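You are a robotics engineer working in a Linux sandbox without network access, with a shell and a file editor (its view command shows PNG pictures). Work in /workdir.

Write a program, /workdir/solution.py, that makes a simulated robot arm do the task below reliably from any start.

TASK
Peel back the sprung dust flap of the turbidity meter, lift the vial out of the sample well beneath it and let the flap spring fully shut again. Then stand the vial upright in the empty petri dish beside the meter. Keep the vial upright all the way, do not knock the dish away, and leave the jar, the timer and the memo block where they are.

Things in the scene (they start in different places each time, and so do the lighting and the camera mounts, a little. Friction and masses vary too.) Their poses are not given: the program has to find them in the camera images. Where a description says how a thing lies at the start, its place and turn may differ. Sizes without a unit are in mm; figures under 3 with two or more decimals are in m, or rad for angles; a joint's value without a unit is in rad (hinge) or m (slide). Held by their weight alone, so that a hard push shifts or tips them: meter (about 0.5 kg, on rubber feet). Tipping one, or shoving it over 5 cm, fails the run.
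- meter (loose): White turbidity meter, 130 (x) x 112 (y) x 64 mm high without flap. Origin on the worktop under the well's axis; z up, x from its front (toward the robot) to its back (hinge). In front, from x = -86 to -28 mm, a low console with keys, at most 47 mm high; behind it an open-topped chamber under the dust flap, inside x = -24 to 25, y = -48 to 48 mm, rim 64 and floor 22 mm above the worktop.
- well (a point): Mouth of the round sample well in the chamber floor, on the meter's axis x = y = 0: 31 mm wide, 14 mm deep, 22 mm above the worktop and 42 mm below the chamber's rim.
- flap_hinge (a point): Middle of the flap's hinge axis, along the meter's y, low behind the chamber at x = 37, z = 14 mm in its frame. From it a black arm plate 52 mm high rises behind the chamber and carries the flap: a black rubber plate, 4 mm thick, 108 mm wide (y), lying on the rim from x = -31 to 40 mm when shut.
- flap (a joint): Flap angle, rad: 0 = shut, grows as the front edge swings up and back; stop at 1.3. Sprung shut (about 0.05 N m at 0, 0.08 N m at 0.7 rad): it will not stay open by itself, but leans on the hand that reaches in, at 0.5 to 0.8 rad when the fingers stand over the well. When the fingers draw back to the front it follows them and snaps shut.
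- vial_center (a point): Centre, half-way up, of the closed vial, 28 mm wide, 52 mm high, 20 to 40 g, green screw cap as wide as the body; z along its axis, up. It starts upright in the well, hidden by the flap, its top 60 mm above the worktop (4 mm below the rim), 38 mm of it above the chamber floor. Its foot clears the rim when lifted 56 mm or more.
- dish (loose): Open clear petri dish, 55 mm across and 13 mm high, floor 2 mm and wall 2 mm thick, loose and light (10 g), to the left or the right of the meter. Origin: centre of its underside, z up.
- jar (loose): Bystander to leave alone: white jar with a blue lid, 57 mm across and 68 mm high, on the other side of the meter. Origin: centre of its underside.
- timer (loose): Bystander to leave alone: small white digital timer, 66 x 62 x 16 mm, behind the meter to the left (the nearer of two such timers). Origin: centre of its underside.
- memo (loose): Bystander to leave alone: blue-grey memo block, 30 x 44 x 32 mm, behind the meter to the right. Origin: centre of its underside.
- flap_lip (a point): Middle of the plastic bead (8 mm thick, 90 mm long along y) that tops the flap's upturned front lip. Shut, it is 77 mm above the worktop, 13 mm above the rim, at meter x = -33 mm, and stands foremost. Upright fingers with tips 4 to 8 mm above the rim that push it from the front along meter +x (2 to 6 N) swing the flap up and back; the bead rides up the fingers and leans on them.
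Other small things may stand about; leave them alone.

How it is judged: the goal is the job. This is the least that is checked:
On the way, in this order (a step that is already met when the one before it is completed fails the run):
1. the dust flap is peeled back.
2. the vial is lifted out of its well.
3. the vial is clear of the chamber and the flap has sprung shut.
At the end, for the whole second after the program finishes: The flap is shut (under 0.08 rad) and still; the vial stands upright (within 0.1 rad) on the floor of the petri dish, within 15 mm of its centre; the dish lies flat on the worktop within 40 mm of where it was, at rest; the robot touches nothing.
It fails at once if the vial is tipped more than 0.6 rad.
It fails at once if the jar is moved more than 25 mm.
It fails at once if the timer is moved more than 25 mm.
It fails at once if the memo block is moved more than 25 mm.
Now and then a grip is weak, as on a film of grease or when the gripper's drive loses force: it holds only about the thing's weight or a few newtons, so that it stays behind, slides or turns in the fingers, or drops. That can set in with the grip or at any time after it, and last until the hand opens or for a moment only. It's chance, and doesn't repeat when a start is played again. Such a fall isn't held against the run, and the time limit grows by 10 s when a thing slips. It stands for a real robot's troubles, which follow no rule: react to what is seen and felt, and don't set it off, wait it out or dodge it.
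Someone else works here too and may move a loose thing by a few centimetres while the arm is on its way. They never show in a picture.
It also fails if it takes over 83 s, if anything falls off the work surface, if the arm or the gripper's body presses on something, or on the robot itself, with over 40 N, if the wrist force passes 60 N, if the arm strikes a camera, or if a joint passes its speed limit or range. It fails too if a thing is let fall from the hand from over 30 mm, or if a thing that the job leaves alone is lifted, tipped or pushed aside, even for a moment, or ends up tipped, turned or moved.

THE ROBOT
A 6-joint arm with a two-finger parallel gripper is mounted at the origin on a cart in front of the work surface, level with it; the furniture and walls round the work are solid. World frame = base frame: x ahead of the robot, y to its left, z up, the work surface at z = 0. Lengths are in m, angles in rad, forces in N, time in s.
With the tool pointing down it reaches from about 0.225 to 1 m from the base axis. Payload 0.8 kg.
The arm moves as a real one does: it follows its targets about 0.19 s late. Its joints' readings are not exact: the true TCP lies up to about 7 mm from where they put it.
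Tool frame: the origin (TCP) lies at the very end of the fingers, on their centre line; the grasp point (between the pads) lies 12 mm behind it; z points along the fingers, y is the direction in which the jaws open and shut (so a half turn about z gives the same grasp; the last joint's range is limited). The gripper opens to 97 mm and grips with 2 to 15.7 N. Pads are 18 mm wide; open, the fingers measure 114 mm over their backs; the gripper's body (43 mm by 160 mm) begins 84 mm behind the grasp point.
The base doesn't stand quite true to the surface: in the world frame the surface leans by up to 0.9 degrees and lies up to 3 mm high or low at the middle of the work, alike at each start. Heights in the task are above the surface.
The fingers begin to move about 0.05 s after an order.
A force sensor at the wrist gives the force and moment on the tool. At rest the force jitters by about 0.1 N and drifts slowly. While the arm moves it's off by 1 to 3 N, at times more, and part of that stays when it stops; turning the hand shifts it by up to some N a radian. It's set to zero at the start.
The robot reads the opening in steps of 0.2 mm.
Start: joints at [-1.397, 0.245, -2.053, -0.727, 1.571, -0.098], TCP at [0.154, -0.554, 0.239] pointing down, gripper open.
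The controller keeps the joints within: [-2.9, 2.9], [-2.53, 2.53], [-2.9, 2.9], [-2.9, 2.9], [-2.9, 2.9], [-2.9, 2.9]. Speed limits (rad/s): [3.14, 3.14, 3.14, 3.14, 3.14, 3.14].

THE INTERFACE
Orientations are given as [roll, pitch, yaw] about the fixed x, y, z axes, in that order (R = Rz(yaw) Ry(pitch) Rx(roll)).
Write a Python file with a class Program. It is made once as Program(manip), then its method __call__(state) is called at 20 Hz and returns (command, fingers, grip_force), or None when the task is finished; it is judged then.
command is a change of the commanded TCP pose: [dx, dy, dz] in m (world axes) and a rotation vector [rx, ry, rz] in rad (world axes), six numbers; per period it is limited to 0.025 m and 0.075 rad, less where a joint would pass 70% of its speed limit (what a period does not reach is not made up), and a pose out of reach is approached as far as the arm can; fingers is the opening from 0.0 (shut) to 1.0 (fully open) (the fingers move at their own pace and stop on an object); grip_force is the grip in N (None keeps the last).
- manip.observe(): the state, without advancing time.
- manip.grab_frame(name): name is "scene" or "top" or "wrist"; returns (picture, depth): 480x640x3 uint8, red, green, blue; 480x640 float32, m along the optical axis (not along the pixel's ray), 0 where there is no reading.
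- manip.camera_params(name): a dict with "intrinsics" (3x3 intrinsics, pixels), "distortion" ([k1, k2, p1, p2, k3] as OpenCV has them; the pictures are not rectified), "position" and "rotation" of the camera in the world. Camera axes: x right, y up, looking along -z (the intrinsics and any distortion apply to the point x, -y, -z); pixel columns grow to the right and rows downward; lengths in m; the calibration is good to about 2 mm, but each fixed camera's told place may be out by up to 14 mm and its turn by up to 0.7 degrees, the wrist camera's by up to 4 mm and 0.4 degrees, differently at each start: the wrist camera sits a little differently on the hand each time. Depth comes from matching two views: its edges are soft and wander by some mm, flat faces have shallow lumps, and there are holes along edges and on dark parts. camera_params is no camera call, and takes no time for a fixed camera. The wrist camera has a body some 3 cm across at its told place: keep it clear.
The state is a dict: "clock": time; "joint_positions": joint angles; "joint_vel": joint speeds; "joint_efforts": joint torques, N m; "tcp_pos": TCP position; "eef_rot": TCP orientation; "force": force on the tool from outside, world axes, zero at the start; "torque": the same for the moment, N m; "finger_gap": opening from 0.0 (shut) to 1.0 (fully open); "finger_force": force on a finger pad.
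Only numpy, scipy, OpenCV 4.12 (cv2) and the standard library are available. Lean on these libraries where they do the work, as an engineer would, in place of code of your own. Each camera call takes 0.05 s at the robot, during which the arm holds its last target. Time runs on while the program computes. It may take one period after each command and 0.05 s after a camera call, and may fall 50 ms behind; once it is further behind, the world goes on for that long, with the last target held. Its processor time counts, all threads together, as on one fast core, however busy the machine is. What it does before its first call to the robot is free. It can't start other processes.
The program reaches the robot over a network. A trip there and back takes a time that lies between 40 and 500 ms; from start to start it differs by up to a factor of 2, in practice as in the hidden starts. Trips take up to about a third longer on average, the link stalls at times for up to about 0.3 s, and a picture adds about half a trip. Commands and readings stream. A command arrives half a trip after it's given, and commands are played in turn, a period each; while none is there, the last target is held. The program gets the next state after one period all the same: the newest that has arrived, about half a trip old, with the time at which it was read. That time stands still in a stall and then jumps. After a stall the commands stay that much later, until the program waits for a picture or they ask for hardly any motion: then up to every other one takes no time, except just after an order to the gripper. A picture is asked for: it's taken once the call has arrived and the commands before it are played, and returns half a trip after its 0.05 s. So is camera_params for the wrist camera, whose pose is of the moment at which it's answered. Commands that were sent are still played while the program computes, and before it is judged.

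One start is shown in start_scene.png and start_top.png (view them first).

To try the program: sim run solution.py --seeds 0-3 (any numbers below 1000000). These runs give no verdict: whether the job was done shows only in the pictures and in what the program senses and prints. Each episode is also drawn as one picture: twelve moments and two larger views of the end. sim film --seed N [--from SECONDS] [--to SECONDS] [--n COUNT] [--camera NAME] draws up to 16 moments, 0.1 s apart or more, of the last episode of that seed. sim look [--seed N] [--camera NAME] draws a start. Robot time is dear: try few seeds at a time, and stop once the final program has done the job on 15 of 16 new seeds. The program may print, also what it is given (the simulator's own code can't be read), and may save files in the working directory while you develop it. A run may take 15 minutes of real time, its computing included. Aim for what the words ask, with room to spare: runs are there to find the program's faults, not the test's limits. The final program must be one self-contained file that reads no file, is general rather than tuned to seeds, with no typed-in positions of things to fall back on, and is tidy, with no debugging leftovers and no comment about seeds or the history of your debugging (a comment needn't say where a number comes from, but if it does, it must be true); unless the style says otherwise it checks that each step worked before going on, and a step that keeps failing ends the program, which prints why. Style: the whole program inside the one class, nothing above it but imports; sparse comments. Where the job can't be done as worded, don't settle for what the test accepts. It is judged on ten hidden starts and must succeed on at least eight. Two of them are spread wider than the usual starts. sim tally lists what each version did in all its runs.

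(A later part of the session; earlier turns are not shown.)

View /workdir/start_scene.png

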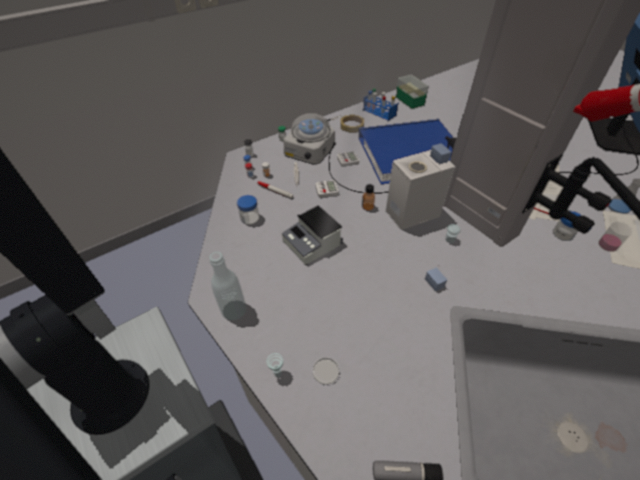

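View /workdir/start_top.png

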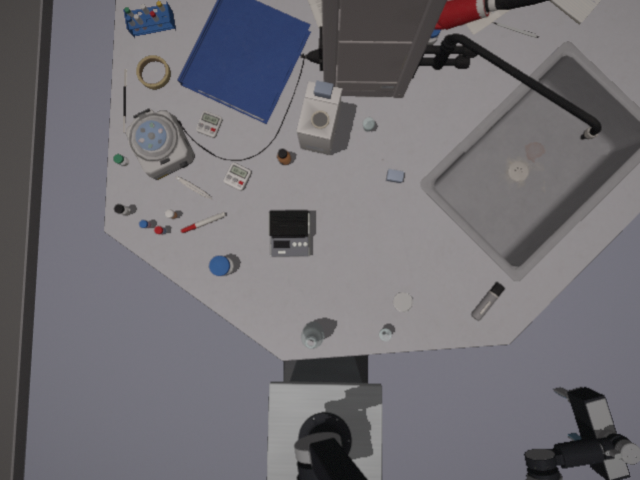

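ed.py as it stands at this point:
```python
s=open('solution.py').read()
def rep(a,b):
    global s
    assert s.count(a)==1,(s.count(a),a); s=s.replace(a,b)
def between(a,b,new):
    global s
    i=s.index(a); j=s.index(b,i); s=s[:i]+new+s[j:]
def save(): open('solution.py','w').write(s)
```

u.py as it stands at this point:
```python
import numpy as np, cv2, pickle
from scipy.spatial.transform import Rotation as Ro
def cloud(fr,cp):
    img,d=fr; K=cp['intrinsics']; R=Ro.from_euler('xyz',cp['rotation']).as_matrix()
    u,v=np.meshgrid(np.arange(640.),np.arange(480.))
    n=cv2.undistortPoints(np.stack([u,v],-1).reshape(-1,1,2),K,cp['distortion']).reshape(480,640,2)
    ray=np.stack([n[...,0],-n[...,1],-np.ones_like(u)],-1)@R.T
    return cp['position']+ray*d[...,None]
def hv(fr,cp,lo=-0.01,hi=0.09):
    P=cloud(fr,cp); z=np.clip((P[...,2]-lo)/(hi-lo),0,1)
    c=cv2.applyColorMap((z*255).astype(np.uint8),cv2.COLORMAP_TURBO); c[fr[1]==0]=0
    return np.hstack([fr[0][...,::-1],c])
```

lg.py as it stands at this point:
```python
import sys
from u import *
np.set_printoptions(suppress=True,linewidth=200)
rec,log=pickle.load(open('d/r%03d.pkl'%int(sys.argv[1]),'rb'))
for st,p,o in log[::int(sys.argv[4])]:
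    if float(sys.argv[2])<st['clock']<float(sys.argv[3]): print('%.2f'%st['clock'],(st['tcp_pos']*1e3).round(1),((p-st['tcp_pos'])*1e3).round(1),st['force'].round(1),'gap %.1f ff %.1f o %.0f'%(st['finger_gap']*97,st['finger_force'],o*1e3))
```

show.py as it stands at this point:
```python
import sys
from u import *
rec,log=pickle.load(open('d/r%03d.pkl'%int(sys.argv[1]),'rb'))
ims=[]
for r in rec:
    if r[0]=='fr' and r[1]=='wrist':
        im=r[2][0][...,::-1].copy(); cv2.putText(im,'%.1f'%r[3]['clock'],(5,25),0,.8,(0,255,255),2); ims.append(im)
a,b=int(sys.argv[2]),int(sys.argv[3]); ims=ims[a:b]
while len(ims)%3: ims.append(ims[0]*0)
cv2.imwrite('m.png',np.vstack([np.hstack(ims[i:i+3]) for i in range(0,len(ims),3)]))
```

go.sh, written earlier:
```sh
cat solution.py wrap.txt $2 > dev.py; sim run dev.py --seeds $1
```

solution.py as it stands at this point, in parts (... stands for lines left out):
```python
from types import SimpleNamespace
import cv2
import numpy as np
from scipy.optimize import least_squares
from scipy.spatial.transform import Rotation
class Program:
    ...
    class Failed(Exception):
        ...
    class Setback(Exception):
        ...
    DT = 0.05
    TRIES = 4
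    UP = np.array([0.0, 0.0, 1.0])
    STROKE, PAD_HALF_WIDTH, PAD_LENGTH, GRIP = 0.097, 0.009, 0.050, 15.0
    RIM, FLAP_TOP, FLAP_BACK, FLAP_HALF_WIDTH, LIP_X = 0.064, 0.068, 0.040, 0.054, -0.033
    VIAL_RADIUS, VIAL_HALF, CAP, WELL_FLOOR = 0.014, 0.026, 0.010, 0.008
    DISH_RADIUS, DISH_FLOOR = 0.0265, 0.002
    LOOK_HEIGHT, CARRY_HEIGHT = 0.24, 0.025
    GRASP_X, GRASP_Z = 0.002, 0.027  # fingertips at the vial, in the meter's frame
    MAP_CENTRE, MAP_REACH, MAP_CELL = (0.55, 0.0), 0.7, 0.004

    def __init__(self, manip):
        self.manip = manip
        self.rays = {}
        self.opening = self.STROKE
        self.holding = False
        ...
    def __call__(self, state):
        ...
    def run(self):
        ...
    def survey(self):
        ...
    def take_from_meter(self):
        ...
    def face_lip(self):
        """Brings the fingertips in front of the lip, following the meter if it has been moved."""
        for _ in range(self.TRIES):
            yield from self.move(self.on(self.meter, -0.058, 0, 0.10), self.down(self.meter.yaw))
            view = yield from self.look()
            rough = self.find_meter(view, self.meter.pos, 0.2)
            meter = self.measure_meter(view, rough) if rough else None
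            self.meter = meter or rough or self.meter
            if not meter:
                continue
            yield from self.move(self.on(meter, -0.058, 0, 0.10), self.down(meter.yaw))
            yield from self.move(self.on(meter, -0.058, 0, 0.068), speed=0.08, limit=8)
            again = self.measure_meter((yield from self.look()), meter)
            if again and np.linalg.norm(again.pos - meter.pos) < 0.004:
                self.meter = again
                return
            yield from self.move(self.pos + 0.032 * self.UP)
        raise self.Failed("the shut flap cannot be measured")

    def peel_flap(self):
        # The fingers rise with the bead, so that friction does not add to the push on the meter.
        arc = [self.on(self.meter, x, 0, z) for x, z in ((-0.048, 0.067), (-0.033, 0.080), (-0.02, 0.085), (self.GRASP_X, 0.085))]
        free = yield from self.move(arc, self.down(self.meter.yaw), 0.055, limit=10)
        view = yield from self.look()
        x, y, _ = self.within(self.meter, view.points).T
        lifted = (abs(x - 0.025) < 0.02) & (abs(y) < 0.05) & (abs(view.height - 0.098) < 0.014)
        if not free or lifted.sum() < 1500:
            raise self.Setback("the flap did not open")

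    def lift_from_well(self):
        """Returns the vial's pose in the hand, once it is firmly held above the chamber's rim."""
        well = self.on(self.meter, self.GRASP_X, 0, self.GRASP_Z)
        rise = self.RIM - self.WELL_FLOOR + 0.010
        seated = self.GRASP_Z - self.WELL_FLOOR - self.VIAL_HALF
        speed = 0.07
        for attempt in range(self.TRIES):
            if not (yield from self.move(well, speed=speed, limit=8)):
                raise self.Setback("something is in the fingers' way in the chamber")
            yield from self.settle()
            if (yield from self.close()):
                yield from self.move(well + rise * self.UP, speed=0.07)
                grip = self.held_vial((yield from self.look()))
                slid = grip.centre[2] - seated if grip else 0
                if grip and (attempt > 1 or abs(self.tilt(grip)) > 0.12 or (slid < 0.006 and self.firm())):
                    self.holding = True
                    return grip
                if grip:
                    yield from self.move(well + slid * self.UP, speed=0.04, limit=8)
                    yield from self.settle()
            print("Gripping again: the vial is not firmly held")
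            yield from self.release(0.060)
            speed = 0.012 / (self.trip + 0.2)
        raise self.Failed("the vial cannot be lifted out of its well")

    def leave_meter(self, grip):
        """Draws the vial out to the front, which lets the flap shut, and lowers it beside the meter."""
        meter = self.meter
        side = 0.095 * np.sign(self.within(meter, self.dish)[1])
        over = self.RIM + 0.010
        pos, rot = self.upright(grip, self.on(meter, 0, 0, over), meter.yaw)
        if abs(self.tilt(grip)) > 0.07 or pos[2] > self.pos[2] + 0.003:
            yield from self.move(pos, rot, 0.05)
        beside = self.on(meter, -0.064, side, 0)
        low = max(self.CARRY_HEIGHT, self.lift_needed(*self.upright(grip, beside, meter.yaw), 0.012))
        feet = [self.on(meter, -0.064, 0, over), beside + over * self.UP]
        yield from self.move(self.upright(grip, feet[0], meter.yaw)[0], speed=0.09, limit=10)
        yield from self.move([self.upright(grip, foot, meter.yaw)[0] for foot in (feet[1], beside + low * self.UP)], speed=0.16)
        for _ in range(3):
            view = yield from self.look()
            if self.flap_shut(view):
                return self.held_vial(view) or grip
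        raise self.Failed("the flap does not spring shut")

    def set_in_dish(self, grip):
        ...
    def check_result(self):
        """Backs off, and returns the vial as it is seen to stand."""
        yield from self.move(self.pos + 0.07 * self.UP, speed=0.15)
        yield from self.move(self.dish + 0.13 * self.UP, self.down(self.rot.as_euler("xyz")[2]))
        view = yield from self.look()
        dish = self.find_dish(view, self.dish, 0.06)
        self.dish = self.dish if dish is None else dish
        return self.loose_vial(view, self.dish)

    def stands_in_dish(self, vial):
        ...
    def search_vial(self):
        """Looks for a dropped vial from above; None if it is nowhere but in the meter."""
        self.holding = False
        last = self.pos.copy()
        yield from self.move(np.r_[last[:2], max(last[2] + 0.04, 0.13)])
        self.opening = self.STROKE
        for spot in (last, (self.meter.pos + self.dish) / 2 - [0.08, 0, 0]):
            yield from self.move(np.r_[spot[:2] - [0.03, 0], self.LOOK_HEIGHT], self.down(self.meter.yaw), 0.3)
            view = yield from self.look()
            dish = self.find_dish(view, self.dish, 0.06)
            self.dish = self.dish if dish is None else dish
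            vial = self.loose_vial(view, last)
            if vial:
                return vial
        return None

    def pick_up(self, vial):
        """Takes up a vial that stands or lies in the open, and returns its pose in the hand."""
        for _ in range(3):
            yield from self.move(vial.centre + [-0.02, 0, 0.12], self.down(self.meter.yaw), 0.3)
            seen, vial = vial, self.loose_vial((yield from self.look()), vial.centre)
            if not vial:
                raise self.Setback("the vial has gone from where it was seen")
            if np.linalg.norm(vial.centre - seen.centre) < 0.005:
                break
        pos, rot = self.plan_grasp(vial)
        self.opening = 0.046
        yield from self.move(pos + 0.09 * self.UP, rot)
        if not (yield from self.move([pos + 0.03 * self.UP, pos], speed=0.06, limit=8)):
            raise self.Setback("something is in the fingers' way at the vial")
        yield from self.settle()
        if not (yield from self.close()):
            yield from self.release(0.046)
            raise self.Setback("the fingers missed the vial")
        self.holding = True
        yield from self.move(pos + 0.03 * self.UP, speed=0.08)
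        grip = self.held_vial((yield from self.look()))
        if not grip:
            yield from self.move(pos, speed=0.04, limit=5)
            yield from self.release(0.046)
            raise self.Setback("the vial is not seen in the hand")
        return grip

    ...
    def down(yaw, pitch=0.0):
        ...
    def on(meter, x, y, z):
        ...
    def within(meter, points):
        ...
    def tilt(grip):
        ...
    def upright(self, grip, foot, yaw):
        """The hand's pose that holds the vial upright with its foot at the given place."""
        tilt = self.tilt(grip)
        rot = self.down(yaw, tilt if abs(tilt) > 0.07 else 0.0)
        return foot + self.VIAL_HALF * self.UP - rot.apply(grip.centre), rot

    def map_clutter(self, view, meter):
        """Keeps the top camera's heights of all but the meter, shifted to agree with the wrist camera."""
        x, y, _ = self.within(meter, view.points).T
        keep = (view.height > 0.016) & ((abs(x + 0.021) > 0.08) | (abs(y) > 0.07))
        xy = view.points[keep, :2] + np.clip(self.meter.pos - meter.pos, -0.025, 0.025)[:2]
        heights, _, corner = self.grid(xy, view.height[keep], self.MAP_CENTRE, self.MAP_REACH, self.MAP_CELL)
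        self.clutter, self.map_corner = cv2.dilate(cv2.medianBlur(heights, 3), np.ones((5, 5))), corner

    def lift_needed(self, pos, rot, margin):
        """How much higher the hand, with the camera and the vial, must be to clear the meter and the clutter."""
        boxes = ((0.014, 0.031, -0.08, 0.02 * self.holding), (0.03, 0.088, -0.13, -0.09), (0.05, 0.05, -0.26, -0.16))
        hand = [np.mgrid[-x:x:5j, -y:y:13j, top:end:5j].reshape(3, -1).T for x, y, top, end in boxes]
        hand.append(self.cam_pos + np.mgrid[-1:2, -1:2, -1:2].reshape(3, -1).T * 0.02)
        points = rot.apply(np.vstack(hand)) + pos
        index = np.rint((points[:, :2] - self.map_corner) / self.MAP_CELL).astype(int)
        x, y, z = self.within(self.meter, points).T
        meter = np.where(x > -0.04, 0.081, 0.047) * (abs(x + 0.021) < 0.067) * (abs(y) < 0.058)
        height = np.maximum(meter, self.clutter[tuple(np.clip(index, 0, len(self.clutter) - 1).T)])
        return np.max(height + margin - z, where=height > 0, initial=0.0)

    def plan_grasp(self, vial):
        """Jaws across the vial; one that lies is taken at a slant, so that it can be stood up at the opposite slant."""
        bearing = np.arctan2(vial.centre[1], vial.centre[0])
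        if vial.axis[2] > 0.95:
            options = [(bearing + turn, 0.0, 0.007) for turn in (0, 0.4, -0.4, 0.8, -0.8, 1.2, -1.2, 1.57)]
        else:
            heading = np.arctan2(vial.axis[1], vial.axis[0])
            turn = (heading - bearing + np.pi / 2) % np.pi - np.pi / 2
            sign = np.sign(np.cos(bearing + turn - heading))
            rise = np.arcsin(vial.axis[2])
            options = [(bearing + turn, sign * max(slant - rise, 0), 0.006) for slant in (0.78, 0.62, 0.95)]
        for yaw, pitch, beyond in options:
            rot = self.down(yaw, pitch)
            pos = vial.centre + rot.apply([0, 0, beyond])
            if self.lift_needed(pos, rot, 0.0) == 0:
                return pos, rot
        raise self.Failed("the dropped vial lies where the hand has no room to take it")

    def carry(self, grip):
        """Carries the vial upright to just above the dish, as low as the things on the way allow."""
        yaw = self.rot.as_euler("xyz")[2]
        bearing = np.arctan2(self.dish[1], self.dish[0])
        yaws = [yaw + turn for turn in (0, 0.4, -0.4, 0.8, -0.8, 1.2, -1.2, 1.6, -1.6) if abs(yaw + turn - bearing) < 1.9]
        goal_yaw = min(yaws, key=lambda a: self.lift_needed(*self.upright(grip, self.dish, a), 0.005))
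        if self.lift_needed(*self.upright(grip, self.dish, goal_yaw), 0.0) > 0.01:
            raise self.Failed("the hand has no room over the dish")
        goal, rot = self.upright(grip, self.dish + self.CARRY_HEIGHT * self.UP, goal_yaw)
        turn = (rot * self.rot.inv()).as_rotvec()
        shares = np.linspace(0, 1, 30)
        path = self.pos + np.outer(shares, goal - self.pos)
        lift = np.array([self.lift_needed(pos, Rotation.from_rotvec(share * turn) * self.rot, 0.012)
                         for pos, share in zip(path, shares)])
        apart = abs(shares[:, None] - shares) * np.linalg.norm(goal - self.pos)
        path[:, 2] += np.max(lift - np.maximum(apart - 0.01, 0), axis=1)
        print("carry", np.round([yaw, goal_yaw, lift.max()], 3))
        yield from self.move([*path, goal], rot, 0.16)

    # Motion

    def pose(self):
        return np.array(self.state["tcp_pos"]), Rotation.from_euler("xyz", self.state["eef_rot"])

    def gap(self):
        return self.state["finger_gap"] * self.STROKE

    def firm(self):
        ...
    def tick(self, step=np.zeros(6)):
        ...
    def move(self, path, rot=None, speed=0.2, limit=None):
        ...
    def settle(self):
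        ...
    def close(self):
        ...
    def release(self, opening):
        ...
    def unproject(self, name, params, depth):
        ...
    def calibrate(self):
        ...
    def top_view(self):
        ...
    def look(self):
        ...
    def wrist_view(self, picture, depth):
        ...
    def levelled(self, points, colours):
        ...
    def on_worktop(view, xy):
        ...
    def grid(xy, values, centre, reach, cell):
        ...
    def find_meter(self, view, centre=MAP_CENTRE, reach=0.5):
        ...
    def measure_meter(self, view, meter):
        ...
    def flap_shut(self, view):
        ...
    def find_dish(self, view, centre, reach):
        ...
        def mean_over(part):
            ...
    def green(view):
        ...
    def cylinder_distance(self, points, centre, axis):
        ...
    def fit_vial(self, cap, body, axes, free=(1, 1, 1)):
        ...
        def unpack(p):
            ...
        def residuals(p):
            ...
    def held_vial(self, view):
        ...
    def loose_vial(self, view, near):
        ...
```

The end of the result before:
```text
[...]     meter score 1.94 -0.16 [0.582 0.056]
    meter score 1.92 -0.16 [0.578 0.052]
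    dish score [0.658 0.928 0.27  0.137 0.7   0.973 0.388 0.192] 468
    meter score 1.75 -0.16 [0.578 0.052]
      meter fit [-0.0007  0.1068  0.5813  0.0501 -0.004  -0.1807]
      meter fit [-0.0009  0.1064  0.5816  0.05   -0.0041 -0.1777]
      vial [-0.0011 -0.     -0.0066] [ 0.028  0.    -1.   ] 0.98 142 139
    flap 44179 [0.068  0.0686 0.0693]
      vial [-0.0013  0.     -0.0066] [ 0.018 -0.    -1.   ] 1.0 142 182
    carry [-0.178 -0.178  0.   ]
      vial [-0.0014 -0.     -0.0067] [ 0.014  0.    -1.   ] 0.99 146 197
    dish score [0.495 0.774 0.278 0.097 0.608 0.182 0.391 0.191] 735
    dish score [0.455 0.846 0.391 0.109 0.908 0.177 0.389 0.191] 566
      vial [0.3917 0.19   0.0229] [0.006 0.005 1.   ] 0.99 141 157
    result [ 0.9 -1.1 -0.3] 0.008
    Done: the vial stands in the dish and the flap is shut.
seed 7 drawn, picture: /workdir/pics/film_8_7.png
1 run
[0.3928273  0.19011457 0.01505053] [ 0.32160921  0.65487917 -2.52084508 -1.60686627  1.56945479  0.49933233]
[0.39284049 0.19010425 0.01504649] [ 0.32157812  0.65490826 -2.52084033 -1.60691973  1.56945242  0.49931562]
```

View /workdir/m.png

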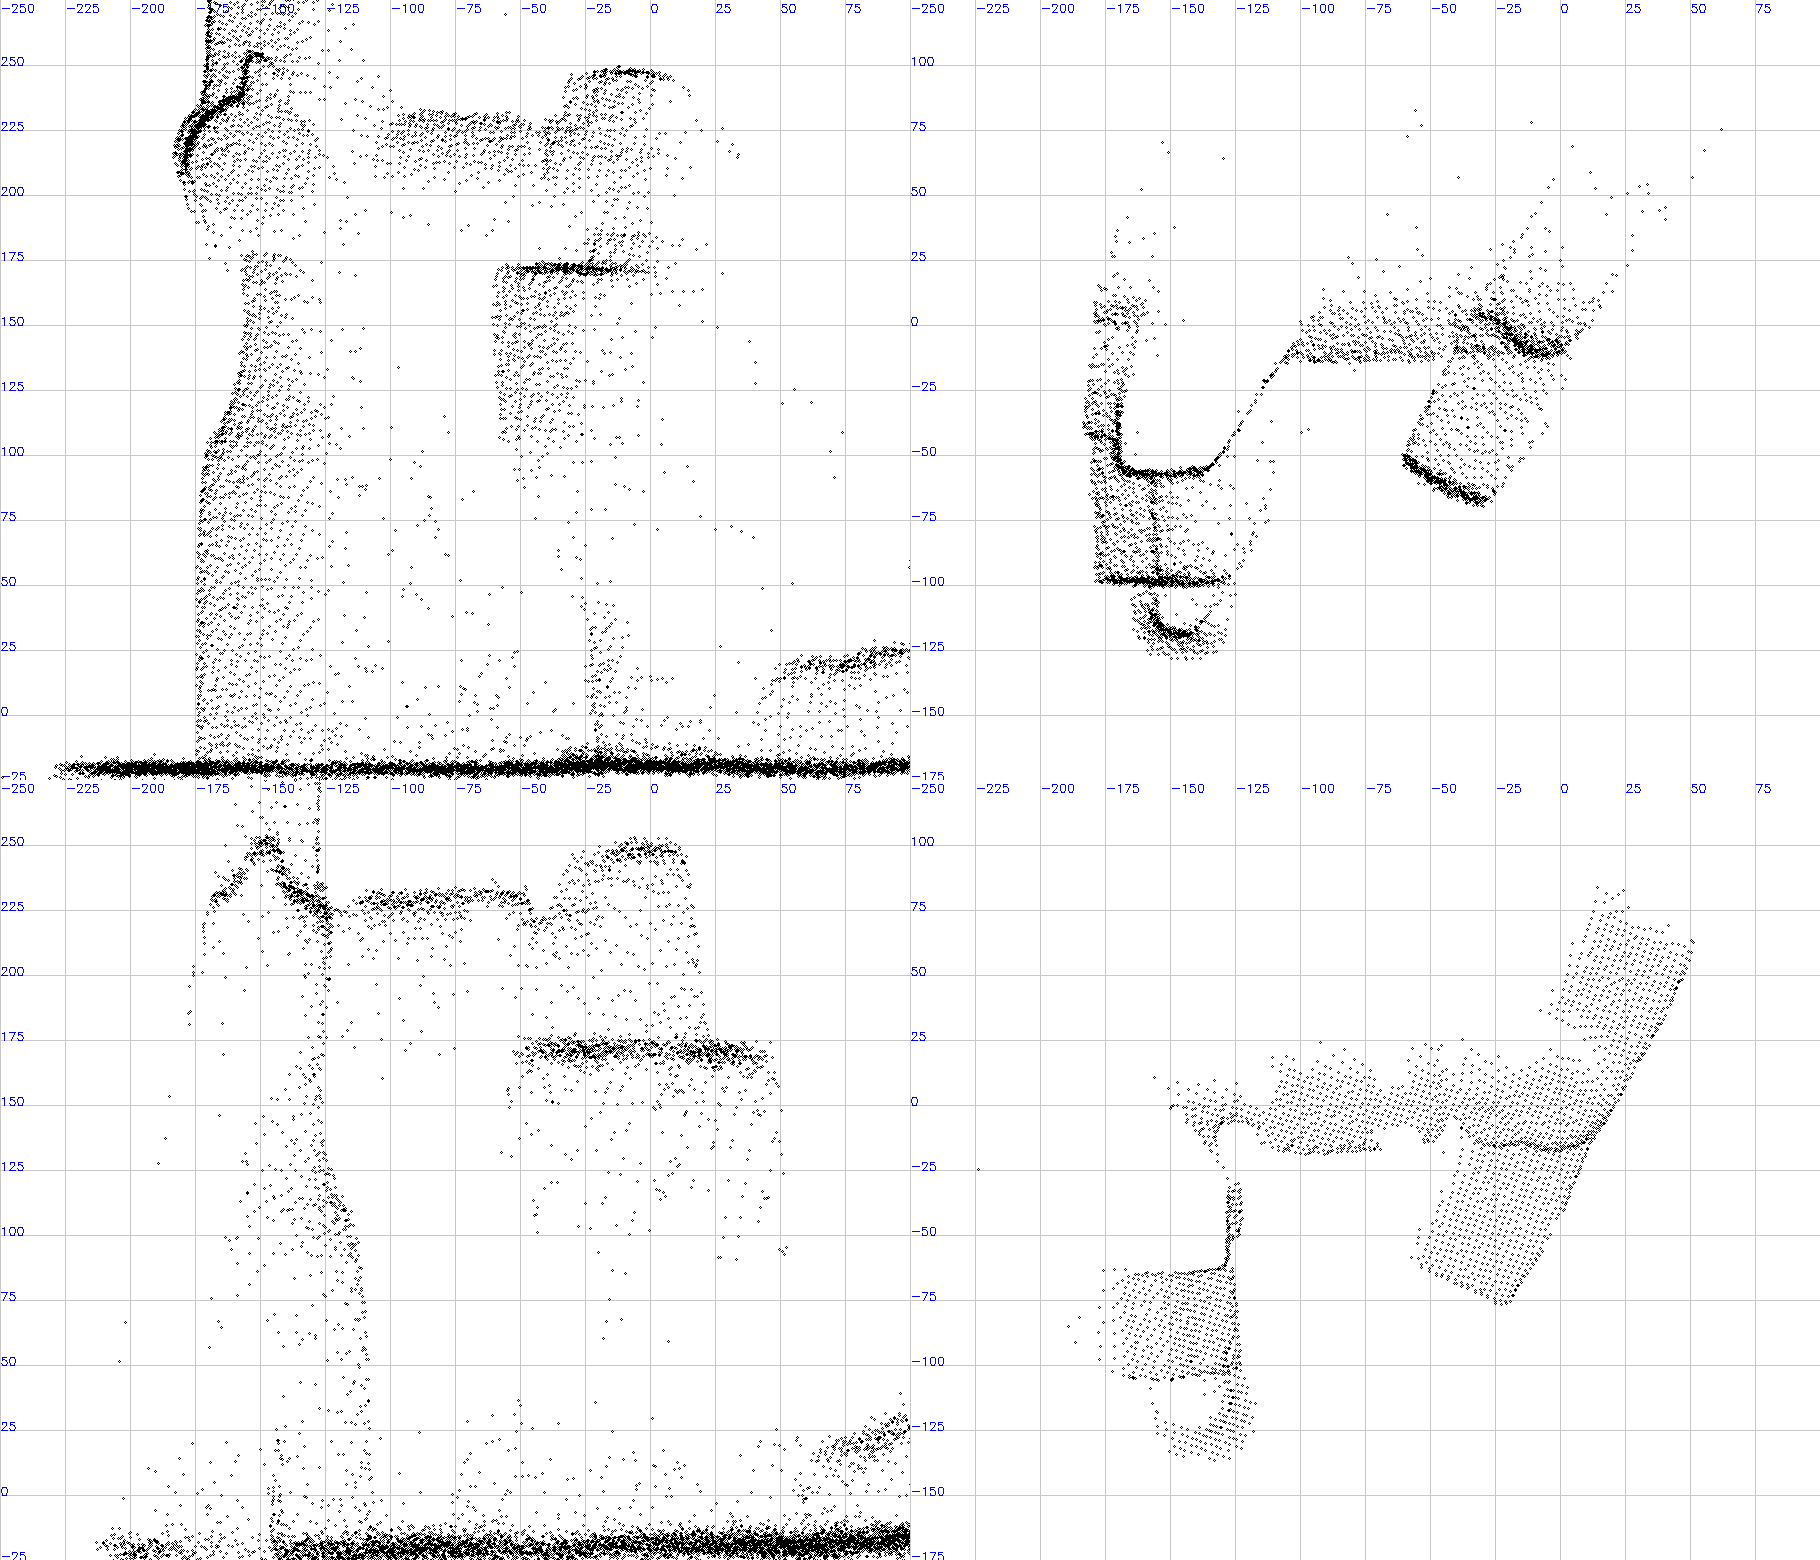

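```bash
cd /workdir; cat > e3.py <<'E'
from ed import *
import ed
rep('''    GRASP_X, GRASP_Z = 0.002, 0.027  # fingertips at the vial, in the meter's frame
''','''    GRASP_Z = 0.029
    LEAN = 0.15  # away from the base: lifts the arm's wrist over tall things and keeps the flap off the cap
''')
rep("(self.GRASP_X, 0.085)","(0, 0.085)")
between('        well = self.on(','            if not (yield from self.move(well, speed','''        well = self.on(self.meter, 0, 0, self.GRASP_Z)
        rise = self.RIM - self.WELL_FLOOR + 0.010
        expected = self.meter.pos[2] + self.WELL_FLOOR + self.VIAL_HALF + rise
        speed = 0.07
        for attempt in range(self.TRIES):
''')
rep("self.move(well, speed=speed, limit=8)","self.move(well, self.down(self.meter.yaw, self.LEAN), speed, limit=8)")
rep('''                slid = grip.centre[2] - seated if grip else 0
                if grip and (attempt > 1 or abs(self.tilt(grip)) > 0.12 or (slid < 0.006 and self.firm())):
                    self.holding = True
                    return grip
                if grip:
''','''                if grip:
                    slid = expected - (self.pos + self.rot.apply(grip.centre))[2]
                    fits_well = abs(self.tilt(grip) - self.LEAN) < 0.12
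                    if (slid < 0.006 and self.firm()) or not fits_well or attempt > 1:
                        self.holding = True
                        return grip
''')
rep("if abs(self.tilt(grip)) > 0.07 or pos[2]","if (rot * self.rot.inv()).magnitude() > 0.03 or pos[2]")
rep("tilt if abs(tilt) > 0.07 else 0.0","tilt if abs(tilt - self.LEAN) > 0.07 else self.LEAN")
rep("(bearing + turn, 0.0, 0.007)","(bearing + turn, self.LEAN, 0.005)")
rep("for slant in (0.78, 0.62, 0.95)","for slant in (0.78, 0.62, 0.95, 0.5)")
rep('''        heights, _, corner = self.grid(xy, view.height[keep], self.MAP_CENTRE, self.MAP_REACH, self.MAP_CELL)
        self.clutter, self.map_corner = cv2.dilate(cv2.medianBlur(heights, 3), np.ones((5, 5))), corner
''','''        heights = np.zeros((self.MAP_SIZE, self.MAP_SIZE), np.float32)
        np.maximum.at(heights, self.map_index(xy), 1.05 * view.height[keep])
        self.clutter = cv2.dilate(cv2.medianBlur(heights, 3), np.ones((5, 5)))

    def map_index(self, xy):
        index = np.rint((xy - self.MAP_CENTRE) / self.MAP_CELL).astype(int) + self.MAP_SIZE // 2
        return tuple(np.clip(index, 0, self.MAP_SIZE - 1).T)
''')
rep("MAP_CENTRE, MAP_REACH, MAP_CELL = (0.55, 0.0), 0.7, 0.004","MAP_CENTRE, MAP_SIZE, MAP_CELL = (0.55, 0.0), 400, 0.004")
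between('    def lift_needed','    def plan_grasp','''    def lift_needed(self, pos, rot, margin):
        """How much higher the hand, its camera, the vial and the arm's wrist must be to clear what stands about."""
        fingers = np.mgrid[-0.014:0.014:5j, -0.031:0.031:9j, -0.08:0.02 * self.holding:7j].reshape(3, -1).T
        body = np.mgrid[-0.028:0.028:5j, -0.086:0.086:13j, -0.17:-0.09:5j].reshape(3, -1).T
        camera = self.cam_pos + np.mgrid[-1:2, -1:2, -1:2].reshape(3, -1).T * 0.017
        # A link runs from above the hand toward the base and ends in a housing that juts out to the right.
        wrist = pos + rot.apply([0, 0, -0.211])
        heading = np.arctan2(wrist[1], wrist[0]) - np.arcsin(0.056 / np.hypot(*wrist[:2]))
        left = np.array([-np.sin(heading), np.cos(heading), 0])
        inward = np.cross(left, rot.apply(self.UP))
        link = np.vstack([np.mgrid[0:0.12:9j, -0.025:0.025:4j].reshape(2, -1).T,
                          np.mgrid[0.12:0.18:5j, -0.11:0.025:10j].reshape(2, -1).T])
        link = wrist + link @ [inward / np.linalg.norm(inward), left] - 0.032 * self.UP
        points = np.vstack([rot.apply(np.vstack([fingers, body, camera])) + pos, link])
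        x, y, z = self.within(self.meter, points).T
        meter = np.where(x > -0.04, 0.081, 0.047) * (abs(x + 0.021) < 0.067) * (abs(y) < 0.058)
        height = np.maximum(meter, self.clutter[self.map_index(points[:, :2])])
        height[len(fingers):] = np.maximum(height[len(fingers):], 0.01)
        return np.max(height + margin - z, where=height > 0, initial=0.0)

''')
between('    def carry','    # Motion','''    def carry(self, grip):
        """Carries the vial upright to just above the dish."""
        yaw = self.rot.as_euler("xyz")[2]
        bearing = np.arctan2(self.dish[1], self.dish[0])
        yaws = [yaw + turn for turn in sorted(np.arange(-3.2, 3.3, 0.4).round(1), key=abs) if abs(yaw + turn - bearing) < 1.7]
        yaw = min(yaws, key=lambda a: self.lift_needed(*self.upright(grip, self.dish, a), 0.008))
        if self.lift_needed(*self.upright(grip, self.dish, yaw), 0.0) > 0.01:
            raise self.Failed("the hand has no room over the dish")
        print("carry", np.round([self.rot.as_euler("xyz")[2], yaw, self.lift_needed(*self.upright(grip, self.dish, yaw), 0.03)], 3))
        yield from self.travel(*self.upright(grip, self.dish + self.CARRY_HEIGHT * self.UP, yaw), 0.16)

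    def travel(self, pos, rot, speed):
        """Goes straight to a pose, or up and over if something is in the way."""
        turn = (rot * self.rot.inv()).as_rotvec()
        lift = max(self.lift_needed(self.pos + share * (pos - self.pos), Rotation.from_rotvec(share * turn) * self.rot, 0.012)
                   for share in np.linspace(0, 1, 30))
        if lift > 0.003:
            print("  lift", round(lift, 3))
            yield from self.move(self.pos + lift * self.UP, speed=speed)
            yield from self.move(pos + lift * self.UP, rot, speed)
        yield from self.move(pos, rot, speed)

''')
rep("yield from self.move(vial.centre + [-0.02, 0, 0.12], self.down(self.meter.yaw), 0.3)","""hover, rot = vial.centre + [-0.02, 0, 0.11], self.down(self.meter.yaw)
            yield from self.travel(hover + self.lift_needed(hover, rot, 0.015) * self.UP, rot, 0.3)""")
rep("yield from self.move(pos + 0.09 * self.UP, rot)","yield from self.travel(pos + 0.07 * self.UP, rot, 0.2)")
rep("yield from self.move(pos + 0.03 * self.UP, speed=0.08)","yield from self.move(pos + 0.04 * self.UP, speed=0.08)")
rep("yield from self.move(np.r_[spot[:2] - [0.03, 0], self.LOOK_HEIGHT]","yield from self.travel(np.r_[spot[:2] - [0.03, 0], self.LOOK_HEIGHT]")
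rep("yield from self.move(self.dish + 0.13 * self.UP, self.down(self.rot.as_euler(\"xyz\")[2]))","yield from self.travel(self.dish + 0.12 * self.UP, self.down(self.rot.as_euler(\"xyz\")[2]), 0.2)")
rep("            yield from self.move(self.on(self.meter, -0.058, 0, 0.10), self.down(self.meter.yaw))\n","            yield from self.travel(self.on(self.meter, -0.058, 0, 0.10), self.down(self.meter.yaw), 0.2)\n")
save()
E
python3 e3.py; sh go.sh 8-13
```

```text
seed 8: ran (34.03 s, 1.33 s of it while the program computed)
  peaks (forces smoothed over 0.04 s; joint_speed as a share of its limit): {'wrist_N': 9.25, 'joint_speed': 0.31}
  printed:
    d/r008.pkl
    cal [-0.0011 -0.0012 -0.0031] 160 trip 0.27
    meter score 1.66 0.16 [0.546 0.088]
    meter score 1.95 0.16 [0.546 0.088]
    dish score [ 0.619  0.984  0.366  0.183  0.467  0.855  0.336 -0.342] 530
    meter score 1.72 0.16 [0.546 0.088]
      meter fit [-0.0006  0.1067  0.5483  0.089  -0.0041  0.1452]
      meter fit [-4.000e-04  1.062e-01  5.483e-01  8.910e-02 -4.300e-03  1.538e-01]
      vial [-0.002   0.     -0.0031] [-0.177  0.    -0.984] 0.99 143 150
    flap 38111 [0.0679 0.0685 0.0693]
      vial [-0.0023 -0.     -0.0032] [-0.185  0.    -0.983] 0.99 143 190
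    carry [0.154 0.154 0.   ]
      vial [-0.0023  0.     -0.0031] [-0.184 -0.    -0.983] 0.99 141 189
    dish score [ 0.555  0.847  0.293  0.096  0.708  0.217  0.34  -0.341] 1154
    dish score [ 0.495  0.824  0.328  0.138  0.867  0.223  0.343 -0.341] 595
      vial [ 0.3442 -0.3423  0.0237] [-0.02   0.003  1.   ] 0.99 137 189
    result [ 1.8 -1.4 -0.4] 0.021
    Done: the vial stands in the dish and the flap is shut.
seed 9: ran (31.7 s, 1.3 s of it while the program computed)
  peaks (forces smoothed over 0.04 s; joint_speed as a share of its limit): {'wrist_N': 10.72, 'joint_speed': 0.24}
  printed:
    d/r009.pkl
    cal [-0.0001  0.0019 -0.0032] 162 trip 0.27
    meter score 1.91 0.16 [ 0.506 -0.056]
    meter score 1.94 0.16 [ 0.494 -0.064]
    dish score [ 0.642  0.956  0.314  0.149  0.625  0.954  0.312 -0.34 ] 550
    meter score 1.72 0.16 [ 0.49  -0.064]
      meter fit [-0.0005  0.1061  0.4954 -0.0661 -0.0038  0.1459]
      meter fit [-0.0005  0.1059  0.4953 -0.066  -0.0041  0.1443]
      vial [-0.0009  0.     -0.0032] [-0.118  0.    -0.993] 0.99 145 190
    flap 39834 [0.068  0.0686 0.0693]
      vial [-0.0011 -0.     -0.0033] [-0.14 -0.   -0.99] 1.0 144 181
    carry [0.144 0.144 0.   ]
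      vial [-0.0011 -0.     -0.0033] [-0.138  0.    -0.99 ] 1.0 149 189
    dish score [ 0.504  0.811  0.307  0.097  0.7    0.18   0.312 -0.338] 1106
    dish score [ 0.491  0.835  0.344  0.118  0.842  0.212  0.315 -0.339] 597
      vial [ 0.3162 -0.3396  0.0234] [-0.004  0.015  1.   ] 1.0 137 171
    result [ 0.9 -0.8 -0.4] 0.015
    Done: the vial stands in the dish and the flap is shut.
seed 10: ran (35.76 s, 1.54 s of it while the program computed)
  peaks (forces smoothed over 0.04 s; joint_speed as a share of its limit): {'wrist_N': 8.66, 'joint_speed': 0.25}
  printed:
    d/r006.pkl
    cal [-0.0025 -0.0023 -0.0003] 159 trip 0.19
    meter score 1.89 -0.24 [ 0.638 -0.12 ]
    meter score 1.93 -0.24 [ 0.638 -0.128]
    dish score [ 0.214  0.502  0.289  0.273  0.558  0.769  0.294 -0.178] 77
    dish score [ 0.161  0.822  0.657  0.661  0.667  0.45   0.56  -0.462] 250
    dish score [0.663 0.971 0.308 0.153 0.55  0.89  0.39  0.222] 421
    meter score 1.73 -0.24 [ 0.638 -0.128]
      meter fit [-3.000e-04  1.069e-01  6.409e-01 -1.300e-01 -3.100e-03 -2.263e-01]
      meter fit [-0.0007  0.1065  0.6413 -0.1301 -0.0032 -0.2286]
      vial [-0.0018 -0.     -0.0031] [-0.121  0.    -0.993] 0.98 150 178
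    flap 44895 [0.0681 0.0687 0.0694]
      vial [-0.002 -0.    -0.003] [-0.136  0.    -0.991] 0.99 150 195
    carry [-0.229 -0.229  0.   ]
      vial [-0.002 -0.    -0.003] [-0.136 -0.    -0.991] 1.0 148 198
    dish score [0.567 0.873 0.306 0.096 0.675 0.193 0.392 0.218] 1071
    dish score [0.455 0.862 0.407 0.113 0.875 0.164 0.393 0.218] 614
      vial [0.3954 0.2175 0.0223] [0.015 0.002 1.   ] 0.98 138 151
    result [ 0.9 -0.7 -0.2] 0.015
    Done: the vial stands in the dish and the flap is shut.
seed 11: ran (29.41 s, 1.33 s of it while the program computed)
  peaks (forces smoothed over 0.04 s; joint_speed as a share of its limit): {'wrist_N': 10.81, 'joint_speed': 0.32}
  printed:
    d/r007.pkl
    cal [-0.0034  0.0013 -0.0009] 171 trip 0.2
    meter score 1.79 -0.32 [ 0.438 -0.008]
    meter score 1.93 -0.32 [ 0.454 -0.012]
    dish score [0.65  0.92  0.27  0.152 0.65  0.973 0.438 0.32 ] 601
    meter score 1.74 -0.32 [ 0.454 -0.012]
      meter fit [-0.0009  0.1068  0.4563 -0.0129 -0.0043 -0.305 ]
      meter fit [-0.001   0.1061  0.4566 -0.0127 -0.0046 -0.3007]
      vial [-0.0022  0.     -0.0034] [-0.125 -0.    -0.992] 0.99 149 190
    flap 43129 [0.068  0.0685 0.0692]
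      vial [-0.002   0.     -0.0035] [-0.161 -0.    -0.987] 0.99 149 177
    carry [-0.301 -0.301  0.   ]
      vial [-0.0021 -0.     -0.0034] [-0.162  0.    -0.987] 0.99 149 177
    dish score [0.461 0.783 0.323 0.094 0.442 0.18  0.432 0.32 ] 781
    dish score [0.547 0.864 0.318 0.112 0.867 0.164 0.434 0.319] 588
      vial [0.4367 0.3177 0.0228] [0.006 0.027 1.   ] 0.99 139 158
    result [ 1.  -1.5 -0.4] 0.028
    Done: the vial stands in the dish and the flap is shut.
seed 12: ran (32.25 s, 1.32 s of it while the program computed)
  peaks (forces smoothed over 0.04 s; joint_speed as a share of its limit): {'wrist_N': 12.83, 'joint_speed': 0.35}
  printed:
    d/r010.pkl
    cal [ 0.0012  0.0001 -0.0046] 188 trip 0.28
    meter score 1.79 -0.24 [0.486 0.144]
    meter score 1.93 -0.24 [0.486 0.132]
    dish score [0.56  0.84  0.28  0.132 0.983 1.    0.584 0.224] 597
    meter score 1.7 -0.16 [0.482 0.132]
      meter fit [-0.0008  0.1066  0.4871  0.1293 -0.0046 -0.2105]
      meter fit [-0.0007  0.1061  0.4874  0.1291 -0.0047 -0.2138]
      vial [-0.0019  0.     -0.0033] [-0.154  0.    -0.988] 0.98 149 195
    flap 45116 [0.0679 0.0685 0.0693]
      vial [-0.002  -0.     -0.0033] [-0.157  0.    -0.988] 1.0 148 178
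    carry [-0.214 -0.214  0.   ]
      vial [-0.002  -0.     -0.0033] [-0.16   0.    -0.987] 0.99 149 181
    dish score [0.517 0.81  0.293 0.097 0.717 0.177 0.582 0.223] 976
    dish score [0.446 0.834 0.388 0.115 0.892 0.161 0.581 0.224] 610
      vial [0.5841 0.2239 0.0238] [-0.006  0.009  1.   ] 1.0 142 182
    result [ 2.  -0.6 -0.3] 0.011
    Done: the vial stands in the dish and the flap is shut.
seed 13: ran (30.28 s, 1.3 s of it while the program computed)
  peaks (forces smoothed over 0.04 s; joint_speed as a share of its limit): {'wrist_N': 8.14, 'joint_speed': 0.3}
  printed:
    d/r011.pkl
    cal [-0.0004  0.0022 -0.0038] 154 trip 0.23
    meter score 1.92 -0.16 [0.618 0.112]
    meter score 1.93 -0.16 [0.606 0.096]
    dish score [0.62  0.903 0.283 0.13  0.892 0.992 0.472 0.204] 435
    meter score 1.72 -0.16 [0.602 0.096]
      meter fit [-0.0007  0.107   0.6066  0.0977 -0.0035 -0.1592]
      meter fit [-0.0007  0.106   0.6068  0.098  -0.0036 -0.1635]
      vial [-0.0013 -0.     -0.0033] [-0.106  0.    -0.994] 0.97 150 137
    flap 44778 [0.0681 0.0686 0.0694]
      vial [-0.0012  0.     -0.0033] [-0.134  0.    -0.991] 1.0 148 178
    carry [-0.163 -0.163  0.   ]
      vial [-0.0012 -0.     -0.0033] [-0.131 -0.    -0.991] 0.99 146 179
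    dish score [0.464 0.775 0.311 0.096 0.558 0.182 0.471 0.203] 999
    dish score [0.508 0.82  0.312 0.141 0.85  0.223 0.474 0.203] 586
      vial [0.4741 0.2034 0.023 ] [0.002 0.039 0.999] 0.98 140 191
    result [ 0.  -0.4 -0.2] 0.039
    Done: the vial stands in the dish and the flap is shut.
seed 8 drawn, picture: /workdir/pics/film_14_8.png
seed 9 drawn, picture: /workdir/pics/film_14_9.png
seed 10 drawn, picture: /workdir/pics/film_14_10.png
seed 11 drawn, picture: /workdir/pics/film_14_11.png
seed 12 drawn, picture: /workdir/pics/film_14_12.png
seed 13 drawn, picture: /workdir/pics/film_14_13.png
6 run
```

```bash
cd /workdir; cat > pk.py <<'E'
import sys
from u import *
np.set_printoptions(suppress=True,linewidth=200)
for n in sys.argv[1:]:
    rec,log=pickle.load(open('d/r%03d.pkl'%int(n),'rb'))
    F=np.array([s['force'] for s,_,_ in log]); from scipy.ndimage import median_filter
    D=np.linalg.norm(F-median_filter(F,(81,1)),axis=1); print('run',n)
    last=-9
    for i in np.flatnonzero(D>3.5):
        if D[i]==D[max(0,i-10):i+10].max() and i-last>5:
            last=i;st,p,o=log[i]; print('  %.2f'%st['clock'],(st['tcp_pos']*1e3).round(1),((p-st['tcp_pos'])*1e3).round(1),st['force'].round(1),'gap %.1f'%(st['finger_gap']*97))
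    w=[s['clock'] for s,_,o in log if o==0 and 0.15<s['finger_gap']<0.3 and s['finger_force']<10]
    if len(w)>2: print('  weak',len(w),w[0],w[-1])
E
python3 pk.py 6 7 8 9 10 11; python3 lg.py 10 24 28.5 2; python3 show.py 10 3 9
```

View /workdir/m.png

```text
run 6
  19.27 [ 642.3 -131.4   27.7] [-1.   1.3 -1.9] [-2.  -3.8  5.9] gap 29.9
  19.97 [ 642.  -131.3   27.7] [-0.7  1.2 22.7] [-2.2 -2.4  8.9] gap 24.8
run 7
  2.80 [ 277.1 -256.1  239.5] [ 59.9 157.2  -2.8] [ 4.2 -3.2  1.1] gap 97.1
  13.82 [457.5 -13.8  25.9] [-0.9  1.2 -1.5] [-1.4 -2.1  5.6] gap 42.8
  14.57 [457.7 -13.8  25.8] [-1.1  1.1 23.1] [ 0.6  0.7 12.3] gap 26.1
run 8
  3.08 [ 236.1 -400.2  239.7] [130.  249.5   1. ] [-0.4 -4.3  0.5] gap 97.1
  15.77 [549.4  88.1  26.4] [-1.1  1.  -1.7] [ 2.9 -2.7  5.3] gap 29.9
  16.57 [549.2  88.3  26.4] [-0.9  0.8 29.7] [2.4 0.1 8.8] gap 25.0
run 9
  3.36 [ 341.5 -244.   239.8] [ 74.9 127.7  -1.5] [-2.2 -0.5  3.2] gap 97.1
  14.75 [496.2 -66.5  26.5] [-0.9  0.5 -1.6] [-2.7  1.8  5.3] gap 51.9
  15.71 [496.3 -66.9  26.3] [-1.   0.9 26.6] [-2.1  1.  11.6] gap 24.8
run 10
  11.76 [441.9 137.7  63.2] [26.8 -4.5 17.1] [-4.2  1.2  2. ] gap 51.9
  15.66 [488.4 128.4  25.9] [-1.   0.7 -1.6] [-2.1 -1.1  6.3] gap 51.9
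  16.69 [488.5 128.1  25.7] [-1.1  1.  26.4] [-1.8 -1.6 12.4] gap 26.3
run 11
  3.52 [423.8 -98.5 245.3] [ 86.2 138.7  -0.3] [-1.2  2.1 -1.1] gap 97.1
  14.84 [607.7  96.7  26.9] [-0.9  1.3 -1.6] [-0.5 -4.   5.6] gap 29.9
  15.60 [607.5  96.7  26.9] [-0.7  1.3 26.4] [-0.3 -2.2  8.5] gap 25.9
  26.07 [474.4 202.4  19.1] [ 0.2  0.4 -0.9] [-0.3 -1.7  5. ] gap 25.9
24.12 [572.  224.1  45. ] [13.  -1.  -0.4] [-0.5 -0.7  0.1] gap 26.3 ff 15.0 o 0
24.21 [578.8 223.4  45.2] [ 6.2 -0.3 -0.5] [-0.1 -0.8 -0. ] gap 26.3 ff 15.0 o 0
24.32 [583.2 222.9  45.3] [ 1.8  0.2 -0.6] [-0.  -0.6 -0. ] gap 26.3 ff 15.0 o 0
24.43 [584.3 222.7  45.4] [ 0.7  0.4 -0.7] [ 0.1 -0.6 -0.2] gap 26.3 ff 15.0 o 0
25.16 [585.  222.6  45.4] [-0.1  0.5 -2. ] [ 0.2 -0.4  0. ] gap 26.3 ff 15.0 o 0
25.23 [585.  222.7  45.5] [-0.4  0.6 -5.4] [ 0.2 -0.5 -0. ] gap 26.3 ff 15.0 o 0
25.34 [585.  222.6  45.5] [-0.6  0.7 -9.9] [ 0.2 -0.5 -0.1] gap 26.3 ff 15.0 o 0
25.44 [585.  222.6  45.5] [ -0.5   0.7 -14.8] [ 0.1 -0.4 -0. ] gap 26.3 ff 15.0 o 0
25.55 [585.  222.6  45.3] [ -0.5   0.7 -19.1] [ 0.  -0.3  0.4] gap 26.3 ff 15.0 o 0
25.65 [584.7 222.5  44.3] [ -0.2   0.8 -21.4] [0.1 0.1 0.5] gap 26.3 ff 15.0 o 0
25.73 [584.9 222.6  42.7] [ -0.5   0.7 -21.1] [-0.  -0.2 -0.2] gap 26.3 ff 15.0 o 0
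25.83 [585.4 222.7  39.4] [ -1.    0.6 -17.9] [ 0.2 -0.2 -0.2] gap 26.3 ff 15.0 o 0
25.95 [585.8 222.9  34.3] [ -1.4   0.5 -12.8] [-0.1 -0.  -0.1] gap 26.3 ff 15.0 o 0
26.05 [586.  222.9  29.8] [-1.6  0.5 -8.3] [-0.3  0.  -0.4] gap 26.3 ff 15.0 o 0
26.14 [586.1 222.9  26.3] [-1.7  0.4 -4.8] [ 0.7 -1.   0.3] gap 26.3 ff 15.0 o 0
26.23 [586.2 222.9  24.2] [-1.7  0.4 -2.7] [ 0.  -0.5  0. ] gap 26.3 ff 15.0 o 0
26.35 [586.3 223.   23.4] [-1.9  0.4 -1.9] [-0.1 -0.6 -0.1] gap 26.3 ff 15.0 o 0
26.45 [586.4 223.   23.4] [-1.9  0.3 -2. ] [ 0.2 -0.5 -0.1] gap 26.3 ff 15.0 o 0
26.55 [585.5 222.8  22.9] [-1.1  0.6 -1.8] [ 0.1 -0.8 -0.1] gap 26.3 ff 15.0 o 0
26.65 [585.1 222.7  22.7] [-0.6  0.7 -1.9] [ 0.  -0.5  0.2] gap 26.3 ff 15.0 o 0
26.74 [584.9 222.6  22.6] [-0.4  0.7 -2.3] [ 0.1 -0.4 -0. ] gap 26.3 ff 15.0 o 0
26.84 [584.8 222.6  22.6] [-0.4  0.7 -2.7] [-0.  -0.6  0.1] gap 26.3 ff 15.0 o 0
26.93 [584.9 222.6  22.6] [-0.4  0.7 -3.2] [ 0.1 -0.5  0.2] gap 26.3 ff 15.0 o 0
27.02 [584.9 222.6  22.4] [-0.4  0.7 -3.2] [ 0.3 -0.2  0.1] gap 26.3 ff 15.0 o 0
27.15 [584.7 222.5  21.5] [-0.2  0.8 -2.5] [ 0.2 -0.3 -0. ] gap 26.3 ff 15.0 o 0
27.26 [584.7 222.6  21.1] [-0.2  0.8 -2.1] [ 0.3 -0.3 -0.1] gap 26.3 ff 15.0 o 0
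27.34 [584.7 222.6  20.8] [-0.2  0.8 -1.7] [ 0.4 -0.2 -0.1] gap 26.3 ff 15.0 o 0
27.45 [584.7 222.6  20.4] [-0.3  0.8 -1.4] [ 0.1 -0.3 -0.1] gap 26.3 ff 15.0 o 0
27.54 [584.7 222.6  20.1] [-0.3  0.8 -1.1] [ 0.1 -0.4 -0. ] gap 26.3 ff 15.0 o 0
27.65 [584.8 222.6  20. ] [-0.3  0.8 -1. ] [-0.3 -0.6  0.9] gap 26.3 ff 15.0 o 46
27.75 [584.8 222.6  20. ] [-0.3  0.8 -1. ] [-0.3 -0.6  1.1] gap 26.3 ff 15.0 o 46
27.85 [584.8 222.6  20. ] [-0.4  0.8 -1. ] [-0.3 -0.5  1.4] gap 26.3 ff 15.0 o 46
27.94 [584.8 222.6  20. ] [-0.4  0.8 -1. ] [-0.3 -0.6  1.6] gap 26.3 ff 15.0 o 46
28.02 [584.8 222.6  20. ] [-0.4  0.8 -0.9] [ 0.  -0.4  0.2] gap 28.6 ff 0.0 o 46
28.15 [584.8 222.6  19.8] [-0.3  0.8  0.2] [ 0.2 -0.5  0.3] gap 43.5 ff 0.0 o 46
28.25 [584.8 222.6  19.7] [-0.3  0.8  6.6] [ 0.1 -0.5  0.3] gap 45.8 ff 0.0 o 46
28.35 [584.7 222.6  19.7] [-0.3  0.8 17.5] [ 0.1 -0.5  0.3] gap 46.0 ff 0.0 o 46
28.45 [584.8 222.6  19.7] [-0.3  0.8 30.8] [ 0.1 -0.5  0.4] gap 46.0 ff 0.0 o 46
```

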